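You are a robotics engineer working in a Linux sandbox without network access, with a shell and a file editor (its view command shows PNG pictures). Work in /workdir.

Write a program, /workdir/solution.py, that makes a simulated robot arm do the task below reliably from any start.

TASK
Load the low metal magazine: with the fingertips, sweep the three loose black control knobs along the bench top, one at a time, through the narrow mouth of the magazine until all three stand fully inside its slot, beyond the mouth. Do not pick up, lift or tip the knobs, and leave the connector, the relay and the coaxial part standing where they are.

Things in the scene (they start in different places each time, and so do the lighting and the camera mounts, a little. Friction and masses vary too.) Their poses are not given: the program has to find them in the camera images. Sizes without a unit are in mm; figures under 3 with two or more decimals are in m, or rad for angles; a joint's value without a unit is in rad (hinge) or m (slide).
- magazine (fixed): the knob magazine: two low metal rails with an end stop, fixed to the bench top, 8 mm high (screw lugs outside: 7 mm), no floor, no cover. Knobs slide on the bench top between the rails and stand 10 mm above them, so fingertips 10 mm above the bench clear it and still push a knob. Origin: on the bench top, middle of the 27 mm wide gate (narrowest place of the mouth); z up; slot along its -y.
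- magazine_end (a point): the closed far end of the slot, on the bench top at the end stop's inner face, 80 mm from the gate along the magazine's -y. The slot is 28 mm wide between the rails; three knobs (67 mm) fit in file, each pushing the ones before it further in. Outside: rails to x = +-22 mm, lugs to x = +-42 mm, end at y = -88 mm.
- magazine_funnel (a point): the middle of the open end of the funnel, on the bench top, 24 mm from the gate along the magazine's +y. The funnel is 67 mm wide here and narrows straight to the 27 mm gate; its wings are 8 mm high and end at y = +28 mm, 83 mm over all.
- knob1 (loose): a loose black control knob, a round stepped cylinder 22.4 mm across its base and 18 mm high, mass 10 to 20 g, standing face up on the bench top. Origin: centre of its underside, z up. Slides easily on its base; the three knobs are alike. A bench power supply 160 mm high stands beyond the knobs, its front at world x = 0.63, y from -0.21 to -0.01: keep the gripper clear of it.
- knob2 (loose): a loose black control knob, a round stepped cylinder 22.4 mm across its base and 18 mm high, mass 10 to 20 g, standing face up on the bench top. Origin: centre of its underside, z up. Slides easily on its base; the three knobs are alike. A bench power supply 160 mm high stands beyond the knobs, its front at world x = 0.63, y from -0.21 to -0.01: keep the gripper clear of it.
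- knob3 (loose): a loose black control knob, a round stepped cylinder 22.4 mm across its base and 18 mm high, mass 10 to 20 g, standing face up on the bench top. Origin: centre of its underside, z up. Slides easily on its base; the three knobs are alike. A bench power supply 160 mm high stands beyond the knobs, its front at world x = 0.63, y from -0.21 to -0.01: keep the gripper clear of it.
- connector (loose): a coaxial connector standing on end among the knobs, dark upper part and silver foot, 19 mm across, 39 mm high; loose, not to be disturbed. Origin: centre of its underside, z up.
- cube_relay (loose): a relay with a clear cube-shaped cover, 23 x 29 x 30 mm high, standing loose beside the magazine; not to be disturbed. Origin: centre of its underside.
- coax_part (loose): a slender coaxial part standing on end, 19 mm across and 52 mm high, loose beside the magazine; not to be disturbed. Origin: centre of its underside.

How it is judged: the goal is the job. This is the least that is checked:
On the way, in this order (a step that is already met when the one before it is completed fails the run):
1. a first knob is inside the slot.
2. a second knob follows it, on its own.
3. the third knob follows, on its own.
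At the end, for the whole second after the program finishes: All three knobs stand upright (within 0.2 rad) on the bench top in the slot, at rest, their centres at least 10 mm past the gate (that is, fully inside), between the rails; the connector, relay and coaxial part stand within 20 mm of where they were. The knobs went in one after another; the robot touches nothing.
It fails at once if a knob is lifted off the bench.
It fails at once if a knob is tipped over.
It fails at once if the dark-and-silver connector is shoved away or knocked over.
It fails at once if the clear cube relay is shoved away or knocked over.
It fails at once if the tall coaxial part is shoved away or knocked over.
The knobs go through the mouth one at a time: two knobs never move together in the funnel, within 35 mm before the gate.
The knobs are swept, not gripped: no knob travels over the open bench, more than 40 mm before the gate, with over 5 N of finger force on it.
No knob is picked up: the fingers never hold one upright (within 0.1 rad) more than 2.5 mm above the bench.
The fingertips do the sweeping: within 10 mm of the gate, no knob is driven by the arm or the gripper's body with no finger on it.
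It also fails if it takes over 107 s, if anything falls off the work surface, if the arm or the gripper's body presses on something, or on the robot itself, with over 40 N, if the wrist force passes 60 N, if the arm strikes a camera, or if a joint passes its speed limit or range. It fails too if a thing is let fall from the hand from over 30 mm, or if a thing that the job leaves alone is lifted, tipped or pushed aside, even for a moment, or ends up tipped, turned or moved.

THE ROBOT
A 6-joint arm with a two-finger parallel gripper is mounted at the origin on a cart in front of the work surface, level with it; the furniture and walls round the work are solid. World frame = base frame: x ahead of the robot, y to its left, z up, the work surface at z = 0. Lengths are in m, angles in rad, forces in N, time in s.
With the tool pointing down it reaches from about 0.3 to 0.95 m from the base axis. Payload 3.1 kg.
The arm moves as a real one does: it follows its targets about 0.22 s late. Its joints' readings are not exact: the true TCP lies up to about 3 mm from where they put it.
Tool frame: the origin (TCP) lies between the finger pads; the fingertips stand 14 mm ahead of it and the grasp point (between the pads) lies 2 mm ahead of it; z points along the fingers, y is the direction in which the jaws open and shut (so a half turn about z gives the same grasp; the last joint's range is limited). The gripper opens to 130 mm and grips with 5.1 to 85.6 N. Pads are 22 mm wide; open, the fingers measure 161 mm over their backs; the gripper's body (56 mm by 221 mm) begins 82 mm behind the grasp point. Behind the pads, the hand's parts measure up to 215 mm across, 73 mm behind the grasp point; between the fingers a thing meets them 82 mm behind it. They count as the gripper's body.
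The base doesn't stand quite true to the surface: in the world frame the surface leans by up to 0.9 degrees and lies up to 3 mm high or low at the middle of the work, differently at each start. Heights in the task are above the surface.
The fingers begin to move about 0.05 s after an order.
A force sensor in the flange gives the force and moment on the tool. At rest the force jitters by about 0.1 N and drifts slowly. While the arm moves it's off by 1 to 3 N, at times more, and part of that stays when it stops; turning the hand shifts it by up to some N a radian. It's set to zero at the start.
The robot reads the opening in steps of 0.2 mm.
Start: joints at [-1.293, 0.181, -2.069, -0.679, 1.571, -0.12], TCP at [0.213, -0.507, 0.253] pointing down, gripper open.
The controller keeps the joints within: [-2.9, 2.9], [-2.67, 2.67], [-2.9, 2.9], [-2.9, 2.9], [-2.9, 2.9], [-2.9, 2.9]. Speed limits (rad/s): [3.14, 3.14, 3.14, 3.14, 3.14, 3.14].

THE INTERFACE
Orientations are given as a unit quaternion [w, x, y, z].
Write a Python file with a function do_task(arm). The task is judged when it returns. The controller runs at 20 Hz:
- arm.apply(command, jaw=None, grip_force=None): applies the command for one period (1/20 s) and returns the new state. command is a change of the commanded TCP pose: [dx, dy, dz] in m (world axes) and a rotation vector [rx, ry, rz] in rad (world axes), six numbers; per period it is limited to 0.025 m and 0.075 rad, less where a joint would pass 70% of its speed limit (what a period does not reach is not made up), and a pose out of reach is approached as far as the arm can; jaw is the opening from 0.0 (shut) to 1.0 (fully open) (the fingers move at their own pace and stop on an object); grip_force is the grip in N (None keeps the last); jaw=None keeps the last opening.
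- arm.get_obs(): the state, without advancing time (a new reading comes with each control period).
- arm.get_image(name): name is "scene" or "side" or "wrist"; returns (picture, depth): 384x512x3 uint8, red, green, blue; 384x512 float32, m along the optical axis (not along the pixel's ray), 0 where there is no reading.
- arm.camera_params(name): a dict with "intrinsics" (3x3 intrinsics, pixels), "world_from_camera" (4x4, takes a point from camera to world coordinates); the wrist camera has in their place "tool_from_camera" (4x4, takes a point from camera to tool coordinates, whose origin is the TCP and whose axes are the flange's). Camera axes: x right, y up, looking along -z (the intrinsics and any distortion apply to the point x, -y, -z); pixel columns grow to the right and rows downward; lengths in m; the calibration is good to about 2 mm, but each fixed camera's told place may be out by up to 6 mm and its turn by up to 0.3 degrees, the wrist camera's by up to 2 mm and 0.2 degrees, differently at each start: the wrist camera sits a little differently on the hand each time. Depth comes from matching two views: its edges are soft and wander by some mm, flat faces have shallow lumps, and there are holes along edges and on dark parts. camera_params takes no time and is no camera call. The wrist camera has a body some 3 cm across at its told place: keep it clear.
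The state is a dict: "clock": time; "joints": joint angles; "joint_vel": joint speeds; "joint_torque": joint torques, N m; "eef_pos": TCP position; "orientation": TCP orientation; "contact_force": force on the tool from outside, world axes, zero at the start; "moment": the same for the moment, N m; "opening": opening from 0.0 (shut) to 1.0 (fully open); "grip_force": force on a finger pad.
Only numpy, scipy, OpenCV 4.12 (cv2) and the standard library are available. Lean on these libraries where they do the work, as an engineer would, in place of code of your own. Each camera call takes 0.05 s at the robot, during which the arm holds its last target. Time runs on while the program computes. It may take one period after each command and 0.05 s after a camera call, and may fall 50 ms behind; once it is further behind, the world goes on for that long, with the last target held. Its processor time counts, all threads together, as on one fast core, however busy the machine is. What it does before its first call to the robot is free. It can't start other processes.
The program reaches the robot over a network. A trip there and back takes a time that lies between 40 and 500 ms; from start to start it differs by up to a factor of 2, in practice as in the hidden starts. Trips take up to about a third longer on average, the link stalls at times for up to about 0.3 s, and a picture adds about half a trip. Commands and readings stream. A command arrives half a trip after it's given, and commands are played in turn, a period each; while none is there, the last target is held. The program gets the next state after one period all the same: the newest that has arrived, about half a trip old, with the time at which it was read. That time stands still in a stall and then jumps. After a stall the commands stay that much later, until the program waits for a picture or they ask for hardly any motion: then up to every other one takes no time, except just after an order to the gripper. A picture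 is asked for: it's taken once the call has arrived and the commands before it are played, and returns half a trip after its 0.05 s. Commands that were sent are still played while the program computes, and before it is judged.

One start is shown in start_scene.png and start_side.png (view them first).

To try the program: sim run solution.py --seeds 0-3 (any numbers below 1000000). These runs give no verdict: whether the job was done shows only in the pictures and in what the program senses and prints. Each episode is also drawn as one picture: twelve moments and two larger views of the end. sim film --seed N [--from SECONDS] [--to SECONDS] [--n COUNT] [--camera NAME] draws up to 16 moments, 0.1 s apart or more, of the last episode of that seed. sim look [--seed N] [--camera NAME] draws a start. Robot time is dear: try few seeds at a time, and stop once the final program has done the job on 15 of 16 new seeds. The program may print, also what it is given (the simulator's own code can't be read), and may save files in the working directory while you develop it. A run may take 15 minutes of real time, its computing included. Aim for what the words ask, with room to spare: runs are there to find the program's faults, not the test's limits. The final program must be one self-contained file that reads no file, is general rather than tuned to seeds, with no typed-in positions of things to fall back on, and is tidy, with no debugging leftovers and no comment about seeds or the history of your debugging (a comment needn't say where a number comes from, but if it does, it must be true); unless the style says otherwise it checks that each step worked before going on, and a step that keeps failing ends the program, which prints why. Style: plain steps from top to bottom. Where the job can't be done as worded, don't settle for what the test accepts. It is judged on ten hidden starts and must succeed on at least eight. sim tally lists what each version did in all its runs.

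View /workdir/start_scene.png

View /workdir/start_side.png

```bash
cd /workdir; ls -la; sim --help; sim run --help; sim look --help; sim film --help; nproc; python3 -c "import matplotlib; print(1)"
```

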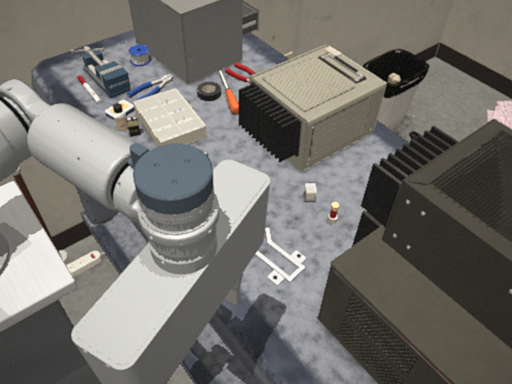

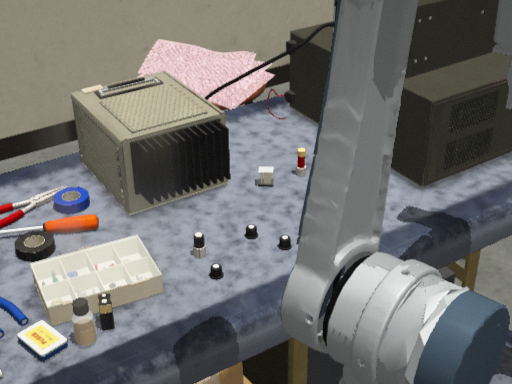

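```text
total 640
drwxr-xr-x  3 agent agent   4096 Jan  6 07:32 .
drwxr-xr-x 23 root  root    4096 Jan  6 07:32 ..
drwxr-xr-x  2 agent agent   4096 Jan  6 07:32 pics
-rw-r--r--  1 agent agent 325345 Jan  1  1970 start_scene.png
-rw-r--r--  1 agent agent 314745 Jan  1  1970 start_side.png
usage: sim [-h] {run,look,film,tally} ...

positional arguments:
  {run,look,film,tally}

options:
  -h, --help            show this help message and exit
usage: sim run [-h] [--seeds SEEDS] [--film] program

positional arguments:
  program

options:
  -h, --help     show this help message and exit
  --seeds SEEDS
  --film
usage: sim look [-h] [--seed SEED] [--camera CAMERA]

options:
  -h, --help       show this help message and exit
  --seed SEED
  --camera CAMERA
usage: sim film [-h] [--seed SEED] [--from START] [--to STOP] [--n N]
                [--camera CAMERA]

options:
  -h, --help       show this help message and exit
  --seed SEED
  --from START
  --to STOP
  --n N
  --camera CAMERA
4
Traceback (most recent call last):
  File "<string>", line 1, in <module>
    import matplotlib; print(1)
    ^^^^^^^^^^^^^^^^^
ModuleNotFoundError: No module named 'matplotlib'
```

```bash
cd /workdir; for s in 1 2 3; do sim look --seed $s; done; sim look --seed 1 --camera wrist; ls pics; sim tally; python3 -V
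```

```text
picture: /workdir/pics/look_1.png
picture: /workdir/pics/look_2.png
picture: /workdir/pics/look_3.png
picture: /workdir/pics/look_4.png
look_1.png
look_2.png
look_3.png
look_4.png
no runs yet
Python 3.13.15
```

View /workdir/pics/look_1.png

View /workdir/pics/look_2.png

View /workdir/pics/look_3.png

View /workdir/pics/look_4.png

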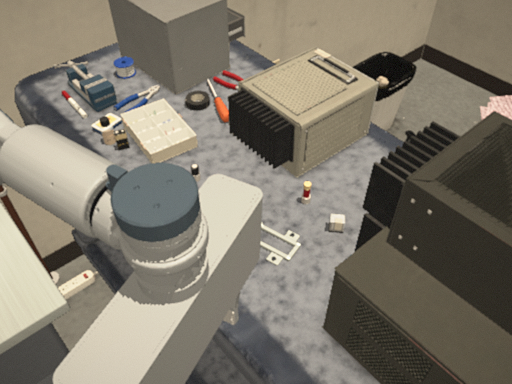

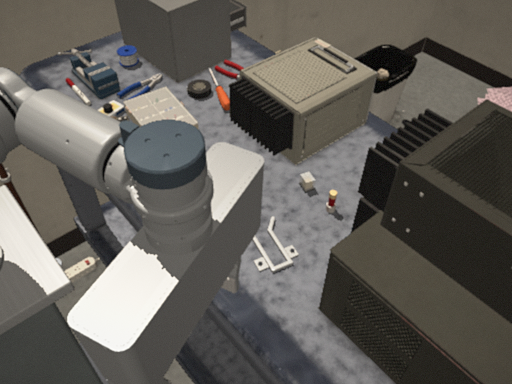

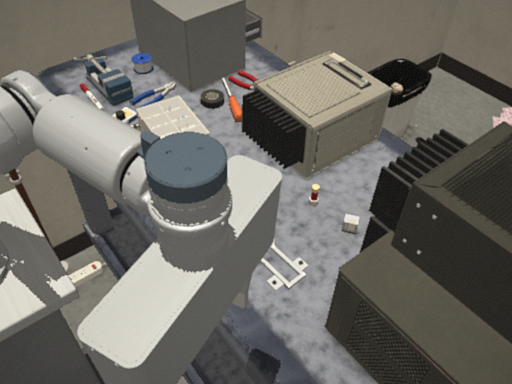

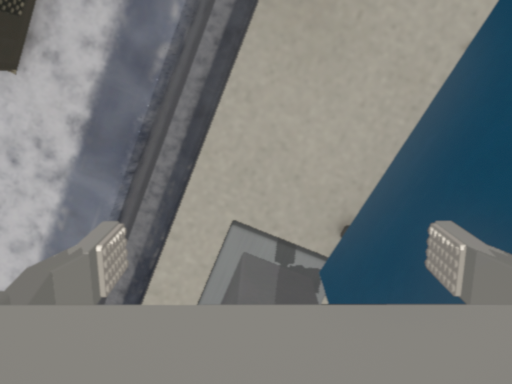

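```bash
cd /workdir; mkdir -p dev; cat > dev/probe0.py <<'E'
import numpy as np, pickle
def do_task(arm):
    d={'obs':arm.get_obs()}
    print(d['obs'])
    for n in ('scene','side','wrist'):
        d[n]=(arm.get_image(n),arm.camera_params(n)); print(n,d[n][1], arm.get_obs()['clock'])
    pickle.dump(d,open('/workdir/dev/p0.pkl','wb'))
E
sim run dev/probe0.py --seeds 0; ls dev
```

```text
seed 0: ran (2.31 s)
  peaks (forces smoothed over 0.04 s; joint_speed as a share of its limit): {'wrist_N': 0.02, 'joint_speed': 0.0}
  printed:
    {'clock': 0.0, 'joints': array([-1.29313503,  0.18480331, -2.06938785, -0.67683067,  1.56948297,
           -0.12008505]), 'joint_vel': array([ 1.46682319e-03, -1.02633899e-03, -2.91695858e-03, -1.02408800e-03,
           -2.58936775e-03,  1.48358448e-05]), 'joint_torque': array([-1.90929683e+00, -2.15777327e+01,  1.85692639e+01, -4.45438974e+00,
           -2.69219556e-03,  9.41015092e-03]), 'eef_pos': array([ 0.21262197, -0.50659463,  0.24981227]), 'orientation': array([-0.00163147,  0.83286555, -0.55346525, -0.00292259]), 'contact_force': array([0., 0., 0.]), 'moment': array([-2.88909522e-05, -4.06504928e-04,  2.45899059e-04]), 'grip_force': 0.0, 'opening': 1.0}
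    scene {'intrinsics': array([[480.09222364,   0.        , 254.99692689],
           [  0.        , 480.09222364, 189.93606054],
           [  0.        ,   0.        ,   1.        ]]), 'world_from_camera': array([[ 0.75534897,  0.49039507, -0.434696  ,  0.1008565 ],
           [-0.65464882,  0.53458983, -0.53446108, -0.73736738],
           [-0.02971302,  0.68827785,  0.72483843,  0.73933646],
           [ 0.        ,  0.        ,  0.        ,  1.        ]])} 0.2417
    side {'intrinsics': array([[762.88024167,   0.        , 265.30256959],
           [  0.        , 762.88024167, 193.91157544],
           [  0.        ,   0.        ,   1.        ]]), 'world_from_camera': array([[-0.56718548,  0.42603677, -0.70483566, -0.40892332],
           [-0.82330135, -0.31595746,  0.47153556,  0.40759694],
           [-0.0218066 ,  0.84774026,  0.52996313,  0.74132194],
           [ 0.        ,  0.        ,  0.        ,  1.        ]])} 0.5667
    wrist {'intrinsics': array([[429.13155656,   0.        , 253.13757064],
           [  0.        , 429.13155656, 186.53392479],
           [  0.        ,   0.        ,   1.        ]]), 'tool_from_camera': array([[-6.24702686e-05,  9.74418267e-01,  2.24742158e-01,
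             6.54441292e-02],
           [ 9.99999825e-01, -7.12754761e-05,  5.86994379e-04,
            -1.18215809e-02],
           [ 5.87996650e-04,  2.24742155e-01, -9.74418092e-01,
            -1.63524500e-01],
           [ 0.00000000e+00,  0.00000000e+00,  0.00000000e+00,
             1.00000000e+00]])} 0.8833
1 run
p0.pkl
probe0.py
```

```bash
cd /workdir; cat > dev/u.py <<'E'
import numpy as np, pickle, cv2
from scipy.spatial.transform import Rotation as Rot
def Rq(q): return Rot.from_quat([q[1],q[2],q[3],q[0]]).as_matrix()
def cloud(dep,K,T):
    v,u=np.indices(dep.shape)
    p=np.stack([(u-K[0,2])/K[0,0]*dep,-(v-K[1,2])/K[1,1]*dep,-dep],-1)
    return p@T[:3,:3].T+T[:3,3]
E
cat > dev/v0.py <<'E'
from u import *
d=pickle.load(open('p0.pkl','rb'))
S=800
top=np.zeros((S,int(S*1.5),3),np.uint8); H=np.full(top.shape[:2],-1.)
for n in('scene','side'):
    (im,dep),c=d[n]
    P=cloud(dep,c['intrinsics'],c['world_from_camera'])[dep>0]; C=im[dep>0]
    for i in np.argsort(P[:,2]):
        p=P[i]
        if p[2]<-.05: continue
        r=int((1.0-p[0])*1000); cc=int((0.4-p[1])*1000)
        if 1<=r<S-1 and 1<=cc<1199 and p[2]>H[r,cc]: top[r-1:r+2,cc-1:cc+2]=C[i][::-1]; H[r-1:r+2,cc-1:cc+2]=p[2]
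hm=cv2.applyColorMap(np.clip(H/0.4*255,0,255).astype(np.uint8),cv2.COLORMAP_TURBO)
for im in(top,hm):
  for x in np.arange(.2,1,.1): cv2.putText(im,'%.1f'%x,(0,int((1-x)*1000)),0,.5,(0,255,255)); cv2.line(im,(0,int((1-x)*1000)),(1200,int((1-x)*1000)),(0,90,90))
  for y in np.arange(-.7,.4,.1): cv2.putText(im,'%.1f'%y,(int((.4-y)*1000),15),0,.5,(0,255,255)); cv2.line(im,(int((.4-y)*1000),0),(int((.4-y)*1000),800),(0,90,90))
cv2.imwrite('top.png',np.vstack([top,hm]))
E
cd dev; python3 v0.py
```

View /workdir/dev/top.png

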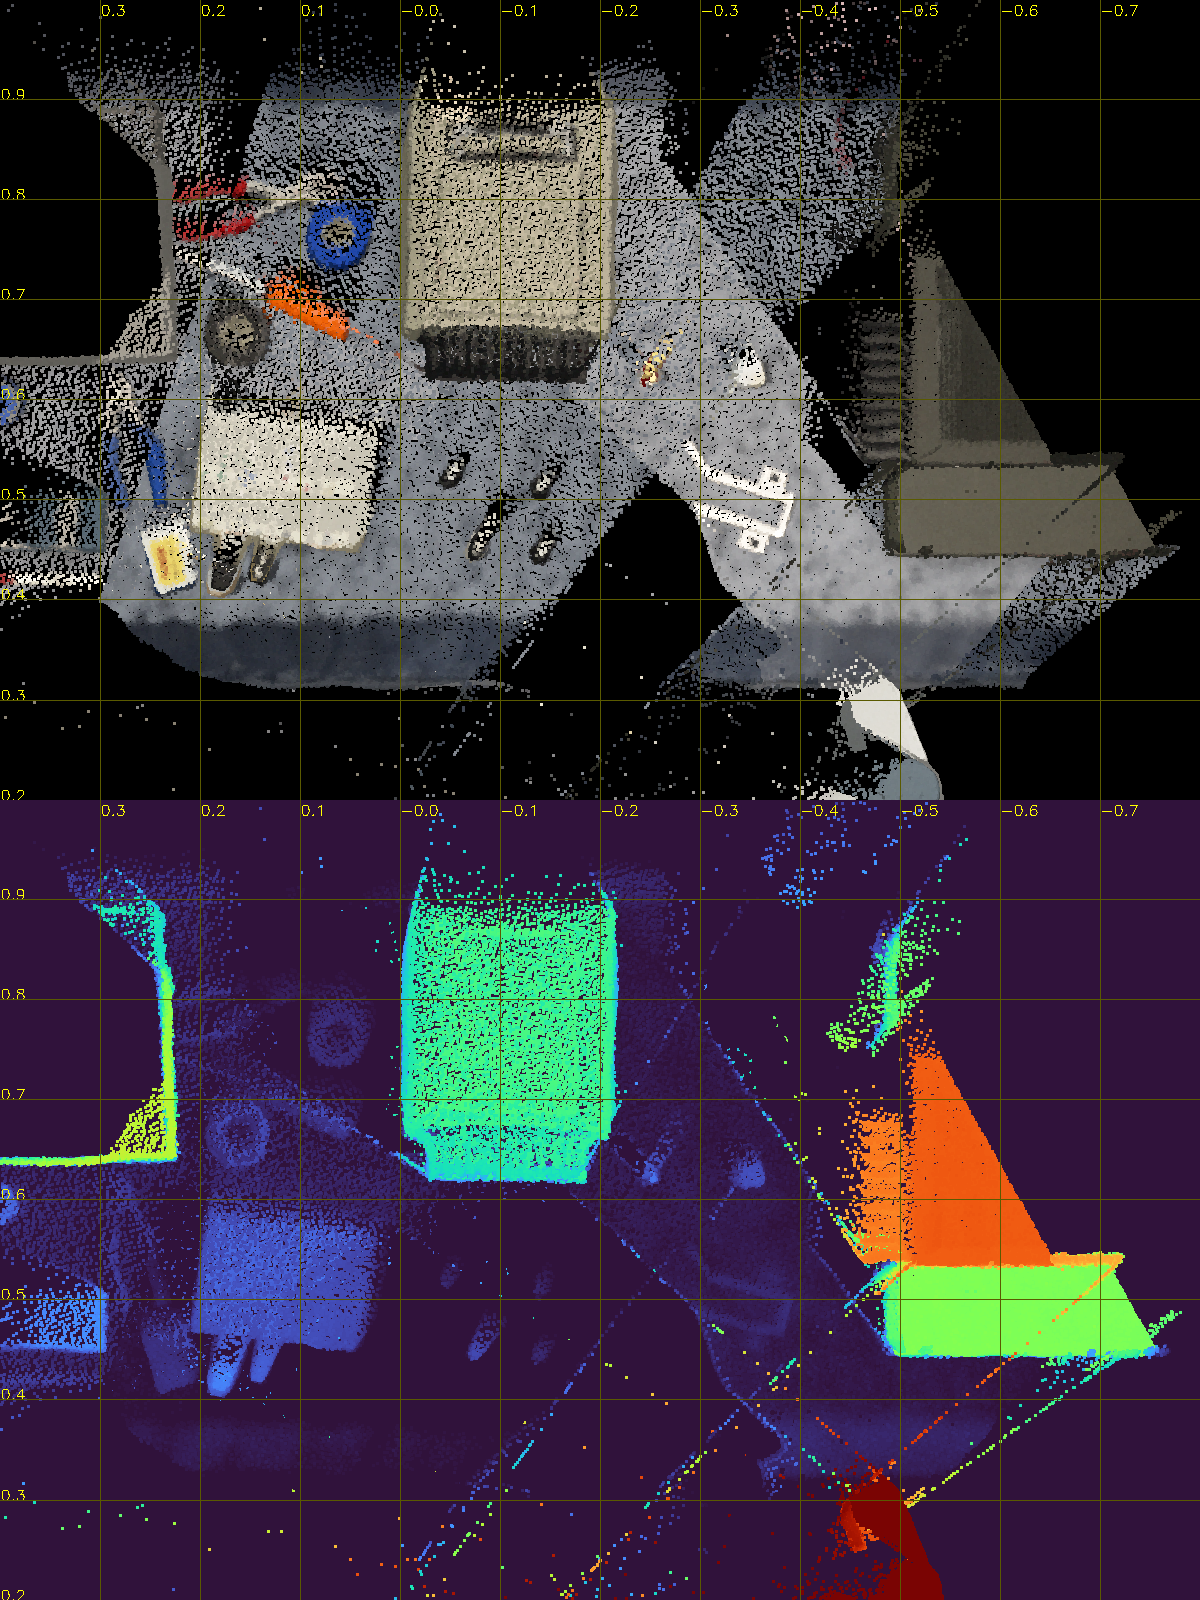

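```bash
cd /workdir; cat > dev/probe1.py <<'E'
import numpy as np, pickle, time
from scipy.spatial.transform import Rotation as Rot
def Rq(q): return Rot.from_quat([q[1],q[2],q[3],q[0]])
def down(h): return Rot.from_euler('z',h)*Rot.from_euler('x',np.pi)
def do_task(arm):
    log=[];shots=[]
    def ap(c,**k):
        o=arm.apply(c,**k); log.append((np.array(c),o)); return o
    def move(p,h,jaw=None,v=0.25):
        o=arm.get_obs(); dp=np.array(p)-o['eef_pos']; dr=(down(h)*Rq(o['orientation']).inv()).as_rotvec()
        n=int(max(np.linalg.norm(dp)/v,np.linalg.norm(dr)/0.9,.3)*1.5*20)
        s=np.linspace(0,1,n+1); s=s*s*(3-2*s)
        for d in np.diff(s): ap(np.r_[dp,dr]*d,jaw=jaw)
        for i in range(20): o=ap(np.zeros(6))
        print(o['clock'],np.round((o['eef_pos']-p)*1000,2),np.round((down(h)*Rq(o['orientation']).inv()).as_rotvec(),4),o['joints'].round(2),o['contact_force'].round(1),o['opening'])
    def shot(*ns):
        for n in ns:
            t=arm.get_obs()['clock']; im=arm.get_image(n); o=ap(np.zeros(6)); shots.append((n,im,arm.camera_params(n),o)); print(n,o['clock']-t)
    move([0.48,-0.22,0.24],0.0); shot('wrist')
    move([0.48,-0.27,0.13],-np.pi/2); shot('wrist')
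    move([0.46,-0.10,0.13],-np.pi/2); shot('wrist','scene')
    move([0.46,-0.12,0.09],-np.pi/2,jaw=0.1); shot('wrist','scene','side')
    pickle.dump((shots,log),open('/workdir/dev/p1_%d.pkl'%(time.time()*1000),'wb'))
E
sim run dev/probe1.py --seeds 0-3; ls dev
```

```text
seed 0: ran (14.53 s)
  peaks (forces smoothed over 0.04 s; joint_speed as a share of its limit): {'wrist_N': 2.39, 'joint_speed': 0.27}
  printed:
    3.2417 [ 0.53 -0.6   2.8 ] [-0.0003  0.0072  0.0001] [-0.56  0.15 -2.14 -0.73  1.57 -0.56] [-6.3 -2.5 -0.4] 1.0
    wrist 0.3916000000000004
    7.2417 [-0.11  0.03 -0.08] [-0.0004  0.0003  0.0003] [-0.63  0.42 -2.23 -1.08  1.57  0.94] [ 2.2 -0.3 -0. ] 1.0
    wrist 0.40830000000000055
    9.6417 [ 0.02 -0.09 -0.01] [-0.0002  0.0001  0.    ] [-0.35  0.32 -2.45 -1.2   1.57  1.22] [ 2.5 -1.3 -0.1] 1.0
    wrist 0.40830000000000055
    scene 0.3832999999999984
    11.85 [0.44 1.27 0.1 ] [-0.0024  0.0011 -0.0014] [-0.39  0.46 -2.47 -1.36  1.57  1.18] [ 2.1 -1.   0.2] 0.1
    wrist 0.4250000000000007
    scene 0.39170000000000016
    side 0.3833000000000002
seed 1: ran (14.07 s)
  peaks (forces smoothed over 0.04 s; joint_speed as a share of its limit): {'wrist_N': 1.67, 'joint_speed': 0.28}
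  printed:
    3.2167 [ 0.81 -3.6   2.5 ] [0.0023 0.0063 0.0009] [-0.56  0.16 -2.14 -0.73  1.57 -0.56] [1.2 4.  0.1] 1.0
    wrist 0.3583000000000003
    7.175 [-0.    0.21 -0.07] [-0.0003  0.0006  0.0001] [-0.63  0.42 -2.23 -1.08  1.57  0.94] [-0.8 -0.2  0.2] 1.0
    wrist 0.34170000000000034
    9.5 [-0.3  -0.91 -0.01] [ 0.0033 -0.0012  0.    ] [-0.35  0.32 -2.45 -1.2   1.57  1.22] [-1.2 -0.5 -0.2] 1.0
    wrist 0.375
    scene 0.30829999999999913
    11.6417 [0.05 0.05 0.08] [ 0.      0.0002 -0.    ] [-0.39  0.46 -2.47 -1.36  1.57  1.18] [-0.9 -0.7  0.1] 0.1
    wrist 0.3415999999999997
    scene 0.34169999999999945
    side 0.3000000000000007
seed 2: ran (14.25 s)
  peaks (forces smoothed over 0.04 s; joint_speed as a share of its limit): {'wrist_N': 2.15, 'joint_speed': 0.27}
  printed:
    3.2083 [-0.38 -0.86  2.77] [0.0034 0.0067 0.0001] [-0.56  0.15 -2.15 -0.74  1.57 -0.56] [-0.2  0.9 -0.3] 1.0
    wrist 0.38339999999999996
    7.2 [-0.05  0.01 -0.03] [-0.0002  0.0002  0.0003] [-0.63  0.42 -2.23 -1.08  1.57  0.94] [-0.1 -0.9  0.4] 1.0
    wrist 0.3332999999999995
    9.5583 [ 0.   -0.08 -0.01] [-0.0001  0.     -0.    ] [-0.35  0.32 -2.45 -1.2   1.57  1.22] [-0.3 -1.1  0. ] 1.0
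    wrist 0.4084000000000003
    scene 0.3166000000000011
    11.7167 [0.31 0.72 0.12] [-0.0012  0.0008 -0.0009] [-0.39  0.46 -2.47 -1.36  1.57  1.18] [ 0.  -0.7  0.2] 0.1
    wrist 0.3500000000000014
    scene 0.35829999999999984
    side 0.35829999999999984
seed 3: ran (14.47 s)
  peaks (forces smoothed over 0.04 s; joint_speed as a share of its limit): {'wrist_N': 2.01, 'joint_speed': 0.27}
  printed:
    3.225 [-1.23 -1.15  2.76] [0.0036 0.0065 0.0016] [-0.56  0.15 -2.15 -0.74  1.57 -0.56] [-1.3 -0.3 -0.1] 1.0
    wrist 0.375
    7.1917 [-0.03 -0.01 -0.01] [-0.0001  0.0002  0.0003] [-0.63  0.42 -2.23 -1.08  1.57  0.94] [-0.2 -0.3  0. ] 1.0
    wrist 0.3916000000000004
    9.575 [ 0.01 -0.13 -0.01] [-0.0002  0.0001  0.0001] [-0.35  0.32 -2.45 -1.2   1.57  1.22] [ 0.  -0.6 -0.2] 1.0
    wrist 0.3833000000000002
    scene 0.4250000000000007
    11.825 [0.52 1.53 0.09] [-0.003   0.0014 -0.0018] [-0.39  0.46 -2.47 -1.36  1.57  1.18] [ 0.1 -0.6 -0.6] 0.1
    wrist 0.375
    scene 0.3833000000000002
    side 0.38339999999999996
seed 0 drawn, picture: /workdir/pics/film_5_0.png
seed 1 drawn, picture: /workdir/pics/film_5_1.png
seed 2 drawn, picture: /workdir/pics/film_5_2.png
seed 3 drawn, picture: /workdir/pics/film_5_3.png
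4 run
p0.pkl
p1_1799220858617.pkl
p1_1799220858689.pkl
p1_1799220858736.pkl
p1_1799220859187.pkl
probe0.py
probe1.py
top.png
u.py
v0.py
```

```bash
cd /workdir/dev; cat > v1.py <<'E'
from u import *
import glob
rows=[]
for f in sorted(glob.glob('p1_*.pkl')):
    shots,log=pickle.load(open(f,'rb'))
    rows.append(np.hstack([s[1][0] for s in shots if s[0]=='wrist']))
cv2.imwrite('a.png',np.vstack(rows)[...,::-1])
E
python3 v1.py
```

View /workdir/dev/a.png

View /workdir/pics/film_5_0.png

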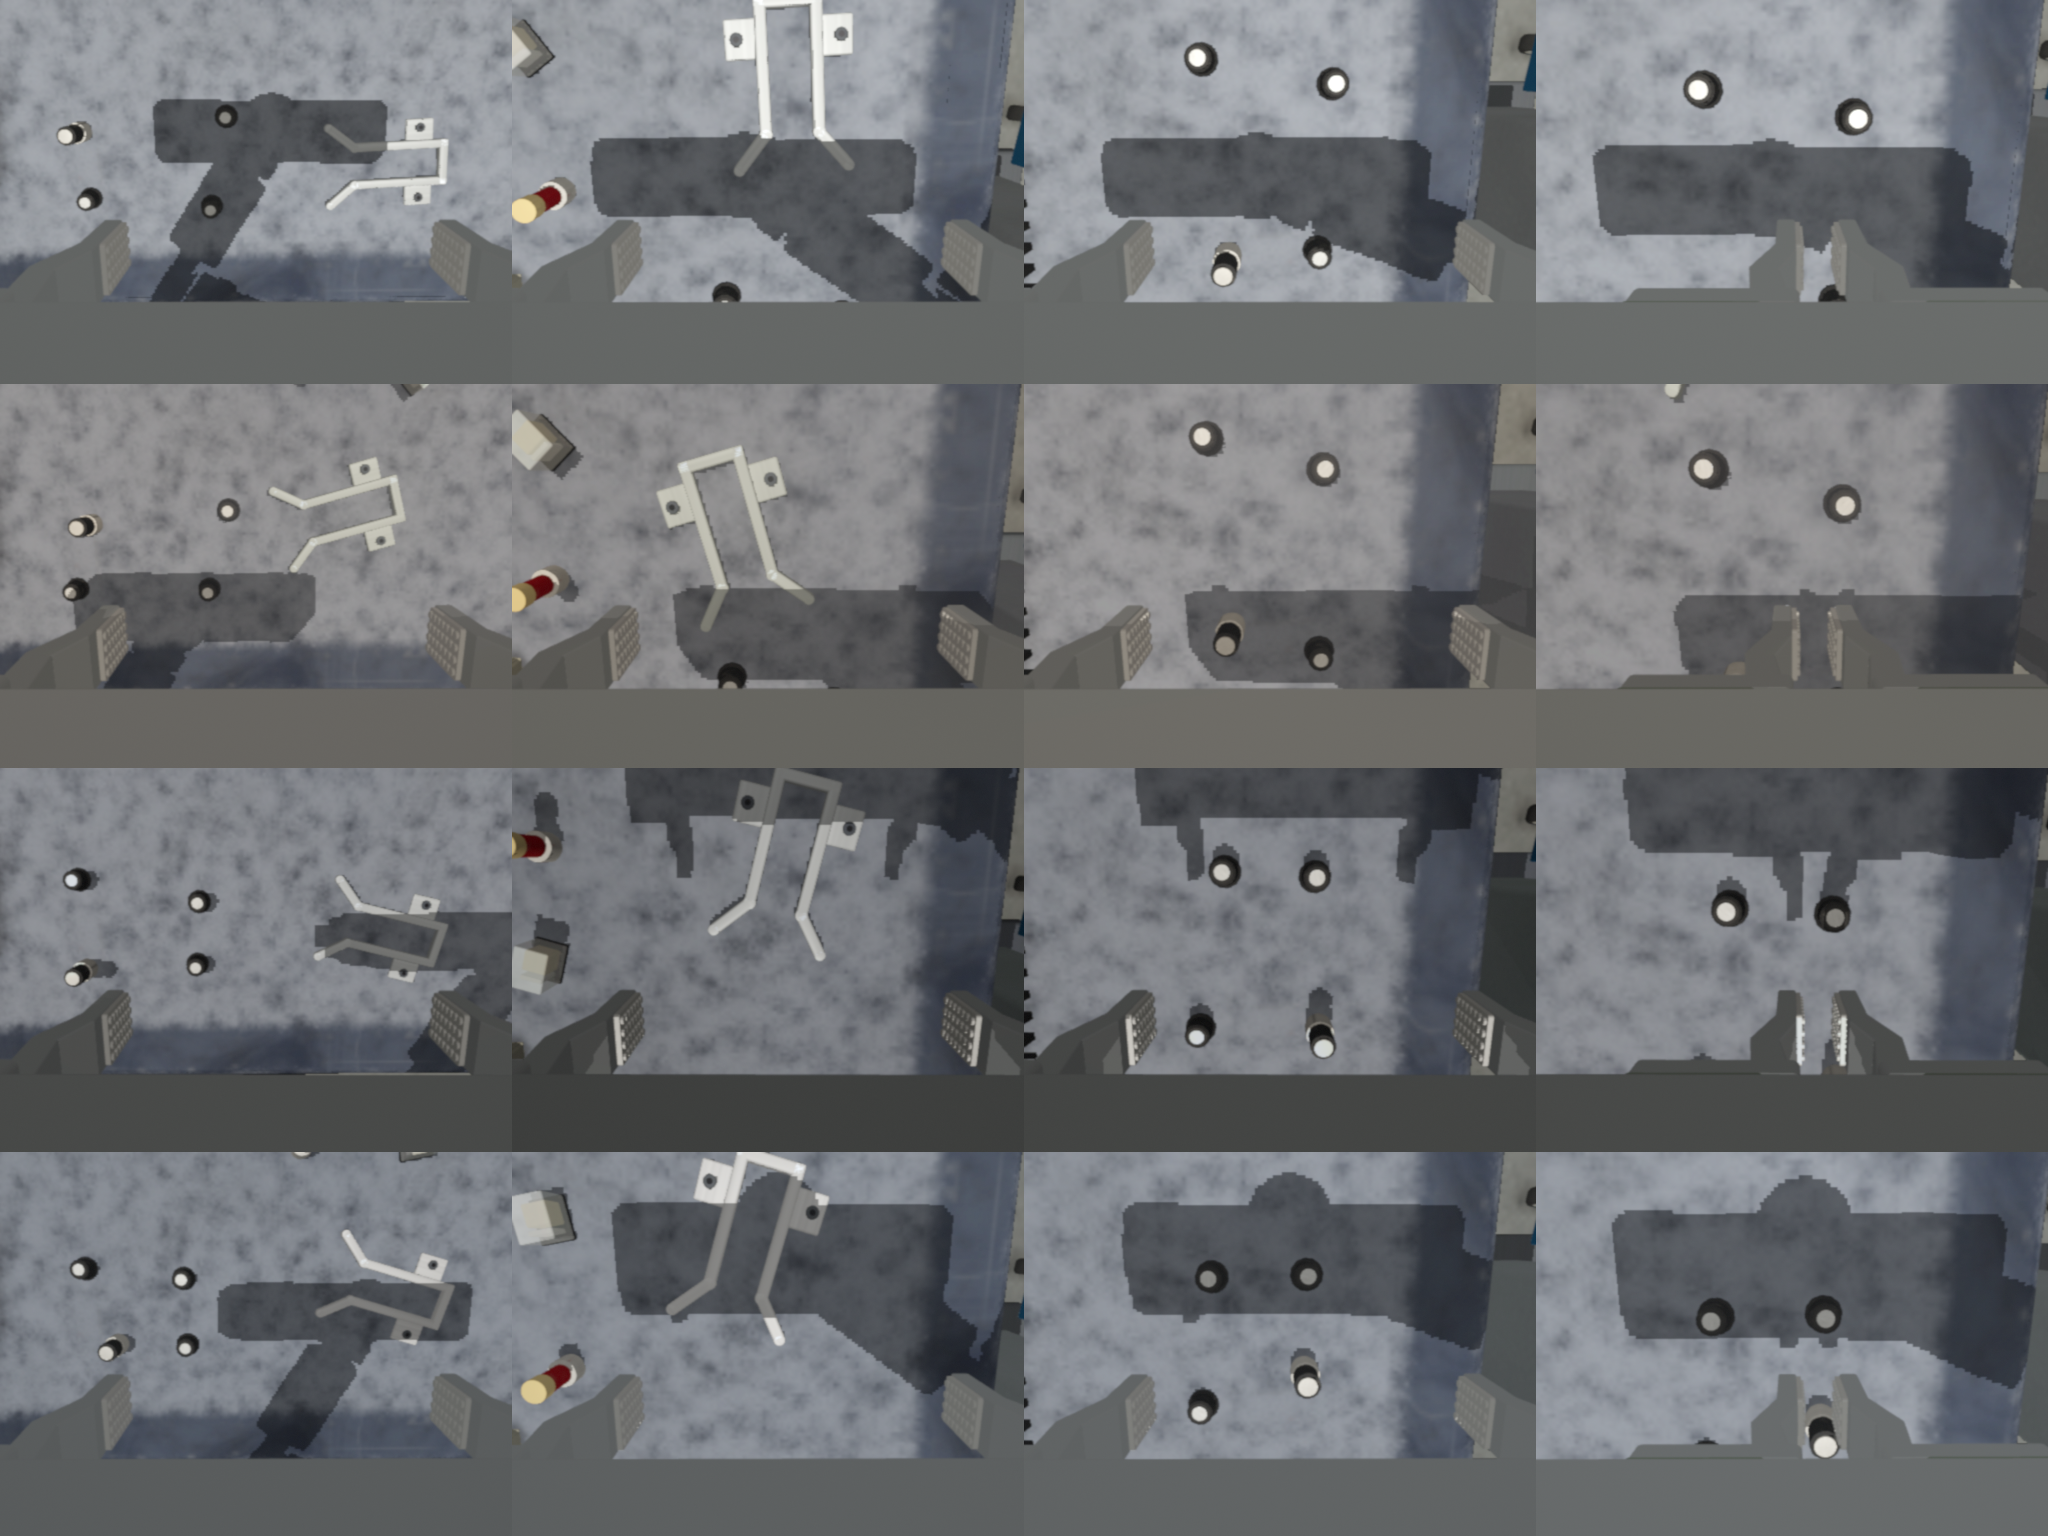

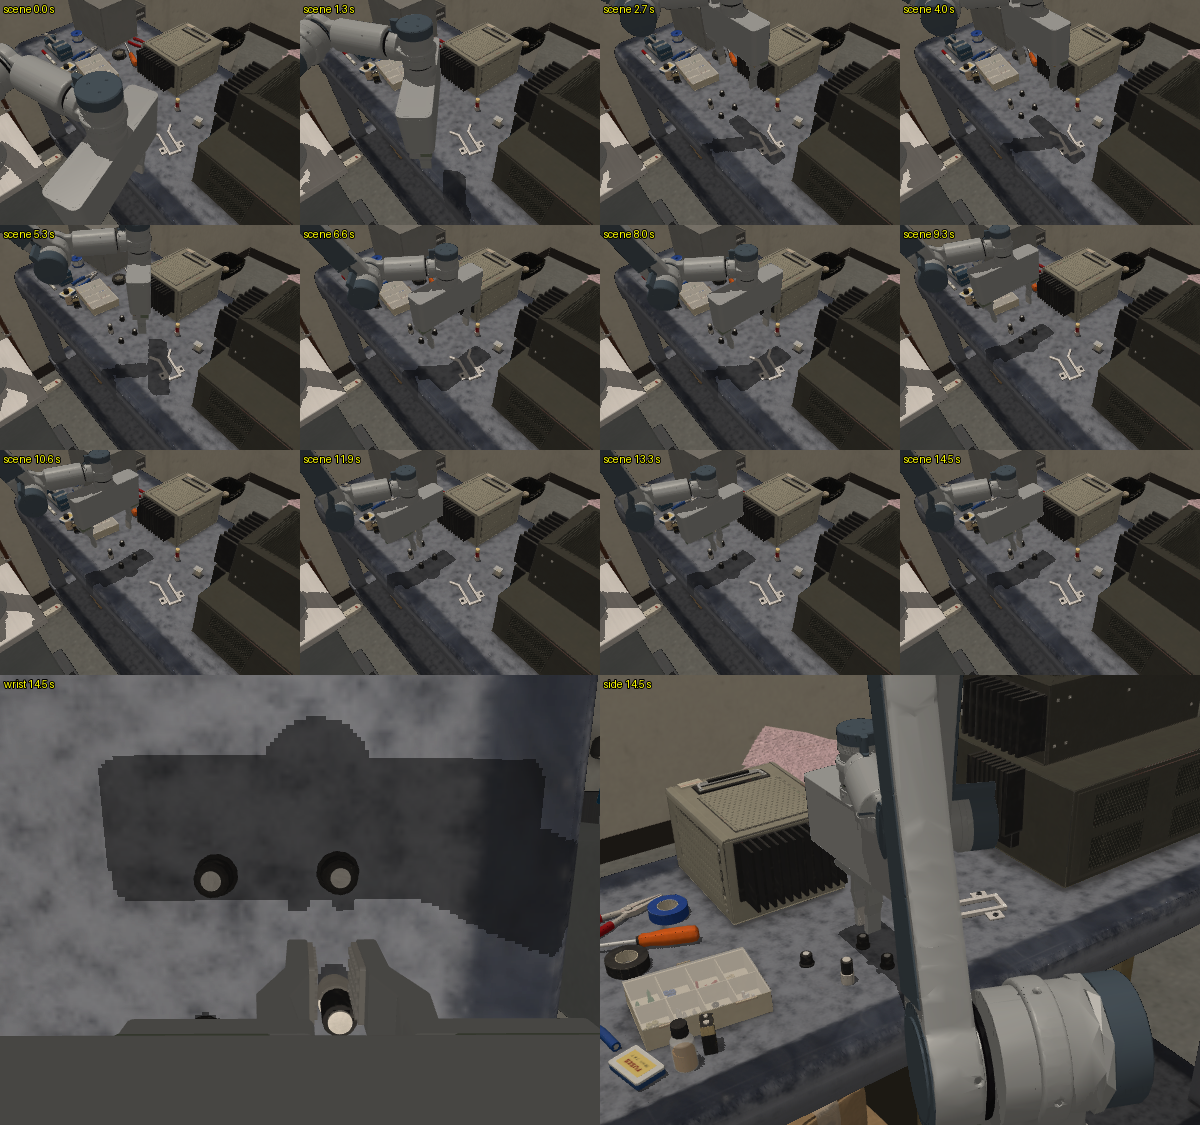

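```bash
cd /workdir/dev; cat >> u.py <<'E'
def wT(o,c):
    T=np.eye(4); T[:3,:3]=Rq(o['orientation']); T[:3,3]=o['eef_pos']; return T@c['tool_from_camera']
def plane(P,dep):
    m=(dep>0)&(abs(P[...,2])<.015)&(P[...,0]>.40)
    Q=P[m]; A=np.c_[Q[:,0]-.48,Q[:,1]+.2,np.ones(len(Q))]; k=np.ones(len(Q),bool)
    for t in(.005,.003,.002,.002):
        c=np.linalg.lstsq(A[k],Q[k,2],rcond=None)[0]; r=Q[:,2]-A@c; k=abs(r)<t
    return c,r[k].std()
E
cat > v2.py <<'E'
from u import *
import glob
rows=[]
for f in sorted(glob.glob('p1_*.pkl')):
    shots,log=pickle.load(open(f,'rb')); r=[]
    for n,(im,dep),c,o in shots:
        if n!='wrist':continue
        P=cloud(dep,c['intrinsics'],wT(o,c)); pl,s=plane(P,dep); print((pl*1000).round(2),round(s*1000,2),c['tool_from_camera'][:3,3].round(4),c['intrinsics'][0,0])
        h=P[...,2]-pl[0]*(P[...,0]-.48)-pl[1]*(P[...,1]+.2)-pl[2]
        v=cv2.applyColorMap(np.clip((h+.004)/.028*255,0,255).astype(np.uint8),cv2.COLORMAP_TURBO); v[dep==0]=0; r.append(v)
    rows.append(np.hstack(r))
cv2.imwrite('a.png',np.vstack(rows))
shots,log=pickle.load(open(sorted(glob.glob('p1_*.pkl'))[2],'rb'))
w=[s for s in shots if s[0]=='wrist']
z=lambda im,k:cv2.resize(im,None,fx=k,fy=k,interpolation=cv2.INTER_CUBIC)
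a=z(w[3][1][0][110:310,160:380],5); b=z(w[2][1][0][200:300,70:180],10)
sd=[s for s in shots if s[0]=='side'][0][1][0]; sc=[s for s in shots if s[0]=='scene'][1][1][0]
c=z(sd[150:290,170:280],10)[:1000]; d=z(sc[140:240,150:260],10)
cv2.imwrite('b.png',(np.vstack([np.hstack([a,b]),np.hstack([c,d])])[...,::-1]/255.)**.7*255)
E
python3 v2.py
```

View /workdir/dev/a.png

View /workdir/dev/b.png

```text
[13.25  1.37 -3.22] 0.78 [ 0.0654 -0.0118 -0.1635] 429.1315565570523
[16.3   0.08 -3.58] 0.71 [ 0.0654 -0.0118 -0.1635] 429.1315565570523
[17.59  0.64 -2.77] 0.7 [ 0.0654 -0.0118 -0.1635] 429.1315565570523
[16.9  -0.66 -2.85] 0.68 [ 0.0654 -0.0118 -0.1635] 429.1315565570523
[-13.35  -4.48   0.7 ] 0.78 [ 0.0654 -0.0118 -0.1635] 429.1315565570523
[-11.7   -5.18   0.23] 0.71 [ 0.0654 -0.0118 -0.1635] 429.1315565570523
[-10.48  -4.3    1.03] 0.7 [ 0.0654 -0.0118 -0.1635] 429.1315565570523
[-10.73  -5.02   0.84] 0.67 [ 0.0654 -0.0118 -0.1635] 429.1315565570523
[2.15 4.28 0.22] 0.78 [ 0.0654 -0.0118 -0.1635] 429.1315565570523
[ 0.99  5.05 -0.74] 0.7 [ 0.0654 -0.0118 -0.1635] 429.1315565570523
[2.19 5.61 0.2 ] 0.7 [ 0.0654 -0.0118 -0.1635] 429.1315565570523
[ 1.86  5.18 -0.16] 0.68 [ 0.0654 -0.0118 -0.1635] 429.1315565570523
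[-1.3   6.54  3.16] 0.78 [ 0.0654 -0.0118 -0.1635] 429.1315565570523
[2.41 3.67 2.56] 0.7 [ 0.0654 -0.0118 -0.1635] 429.1315565570523
[3.58 4.22 3.49] 0.7 [ 0.0654 -0.0118 -0.1635] 429.1315565570523
[3.14 3.54 3.28] 0.68 [ 0.0654 -0.0118 -0.1635] 429.1315565570523
[ WARN:0@1.004] global loadsave.cpp:1063 imwrite_ Unsupported depth image for selected encoder is fallbacked to CV_8U.
```

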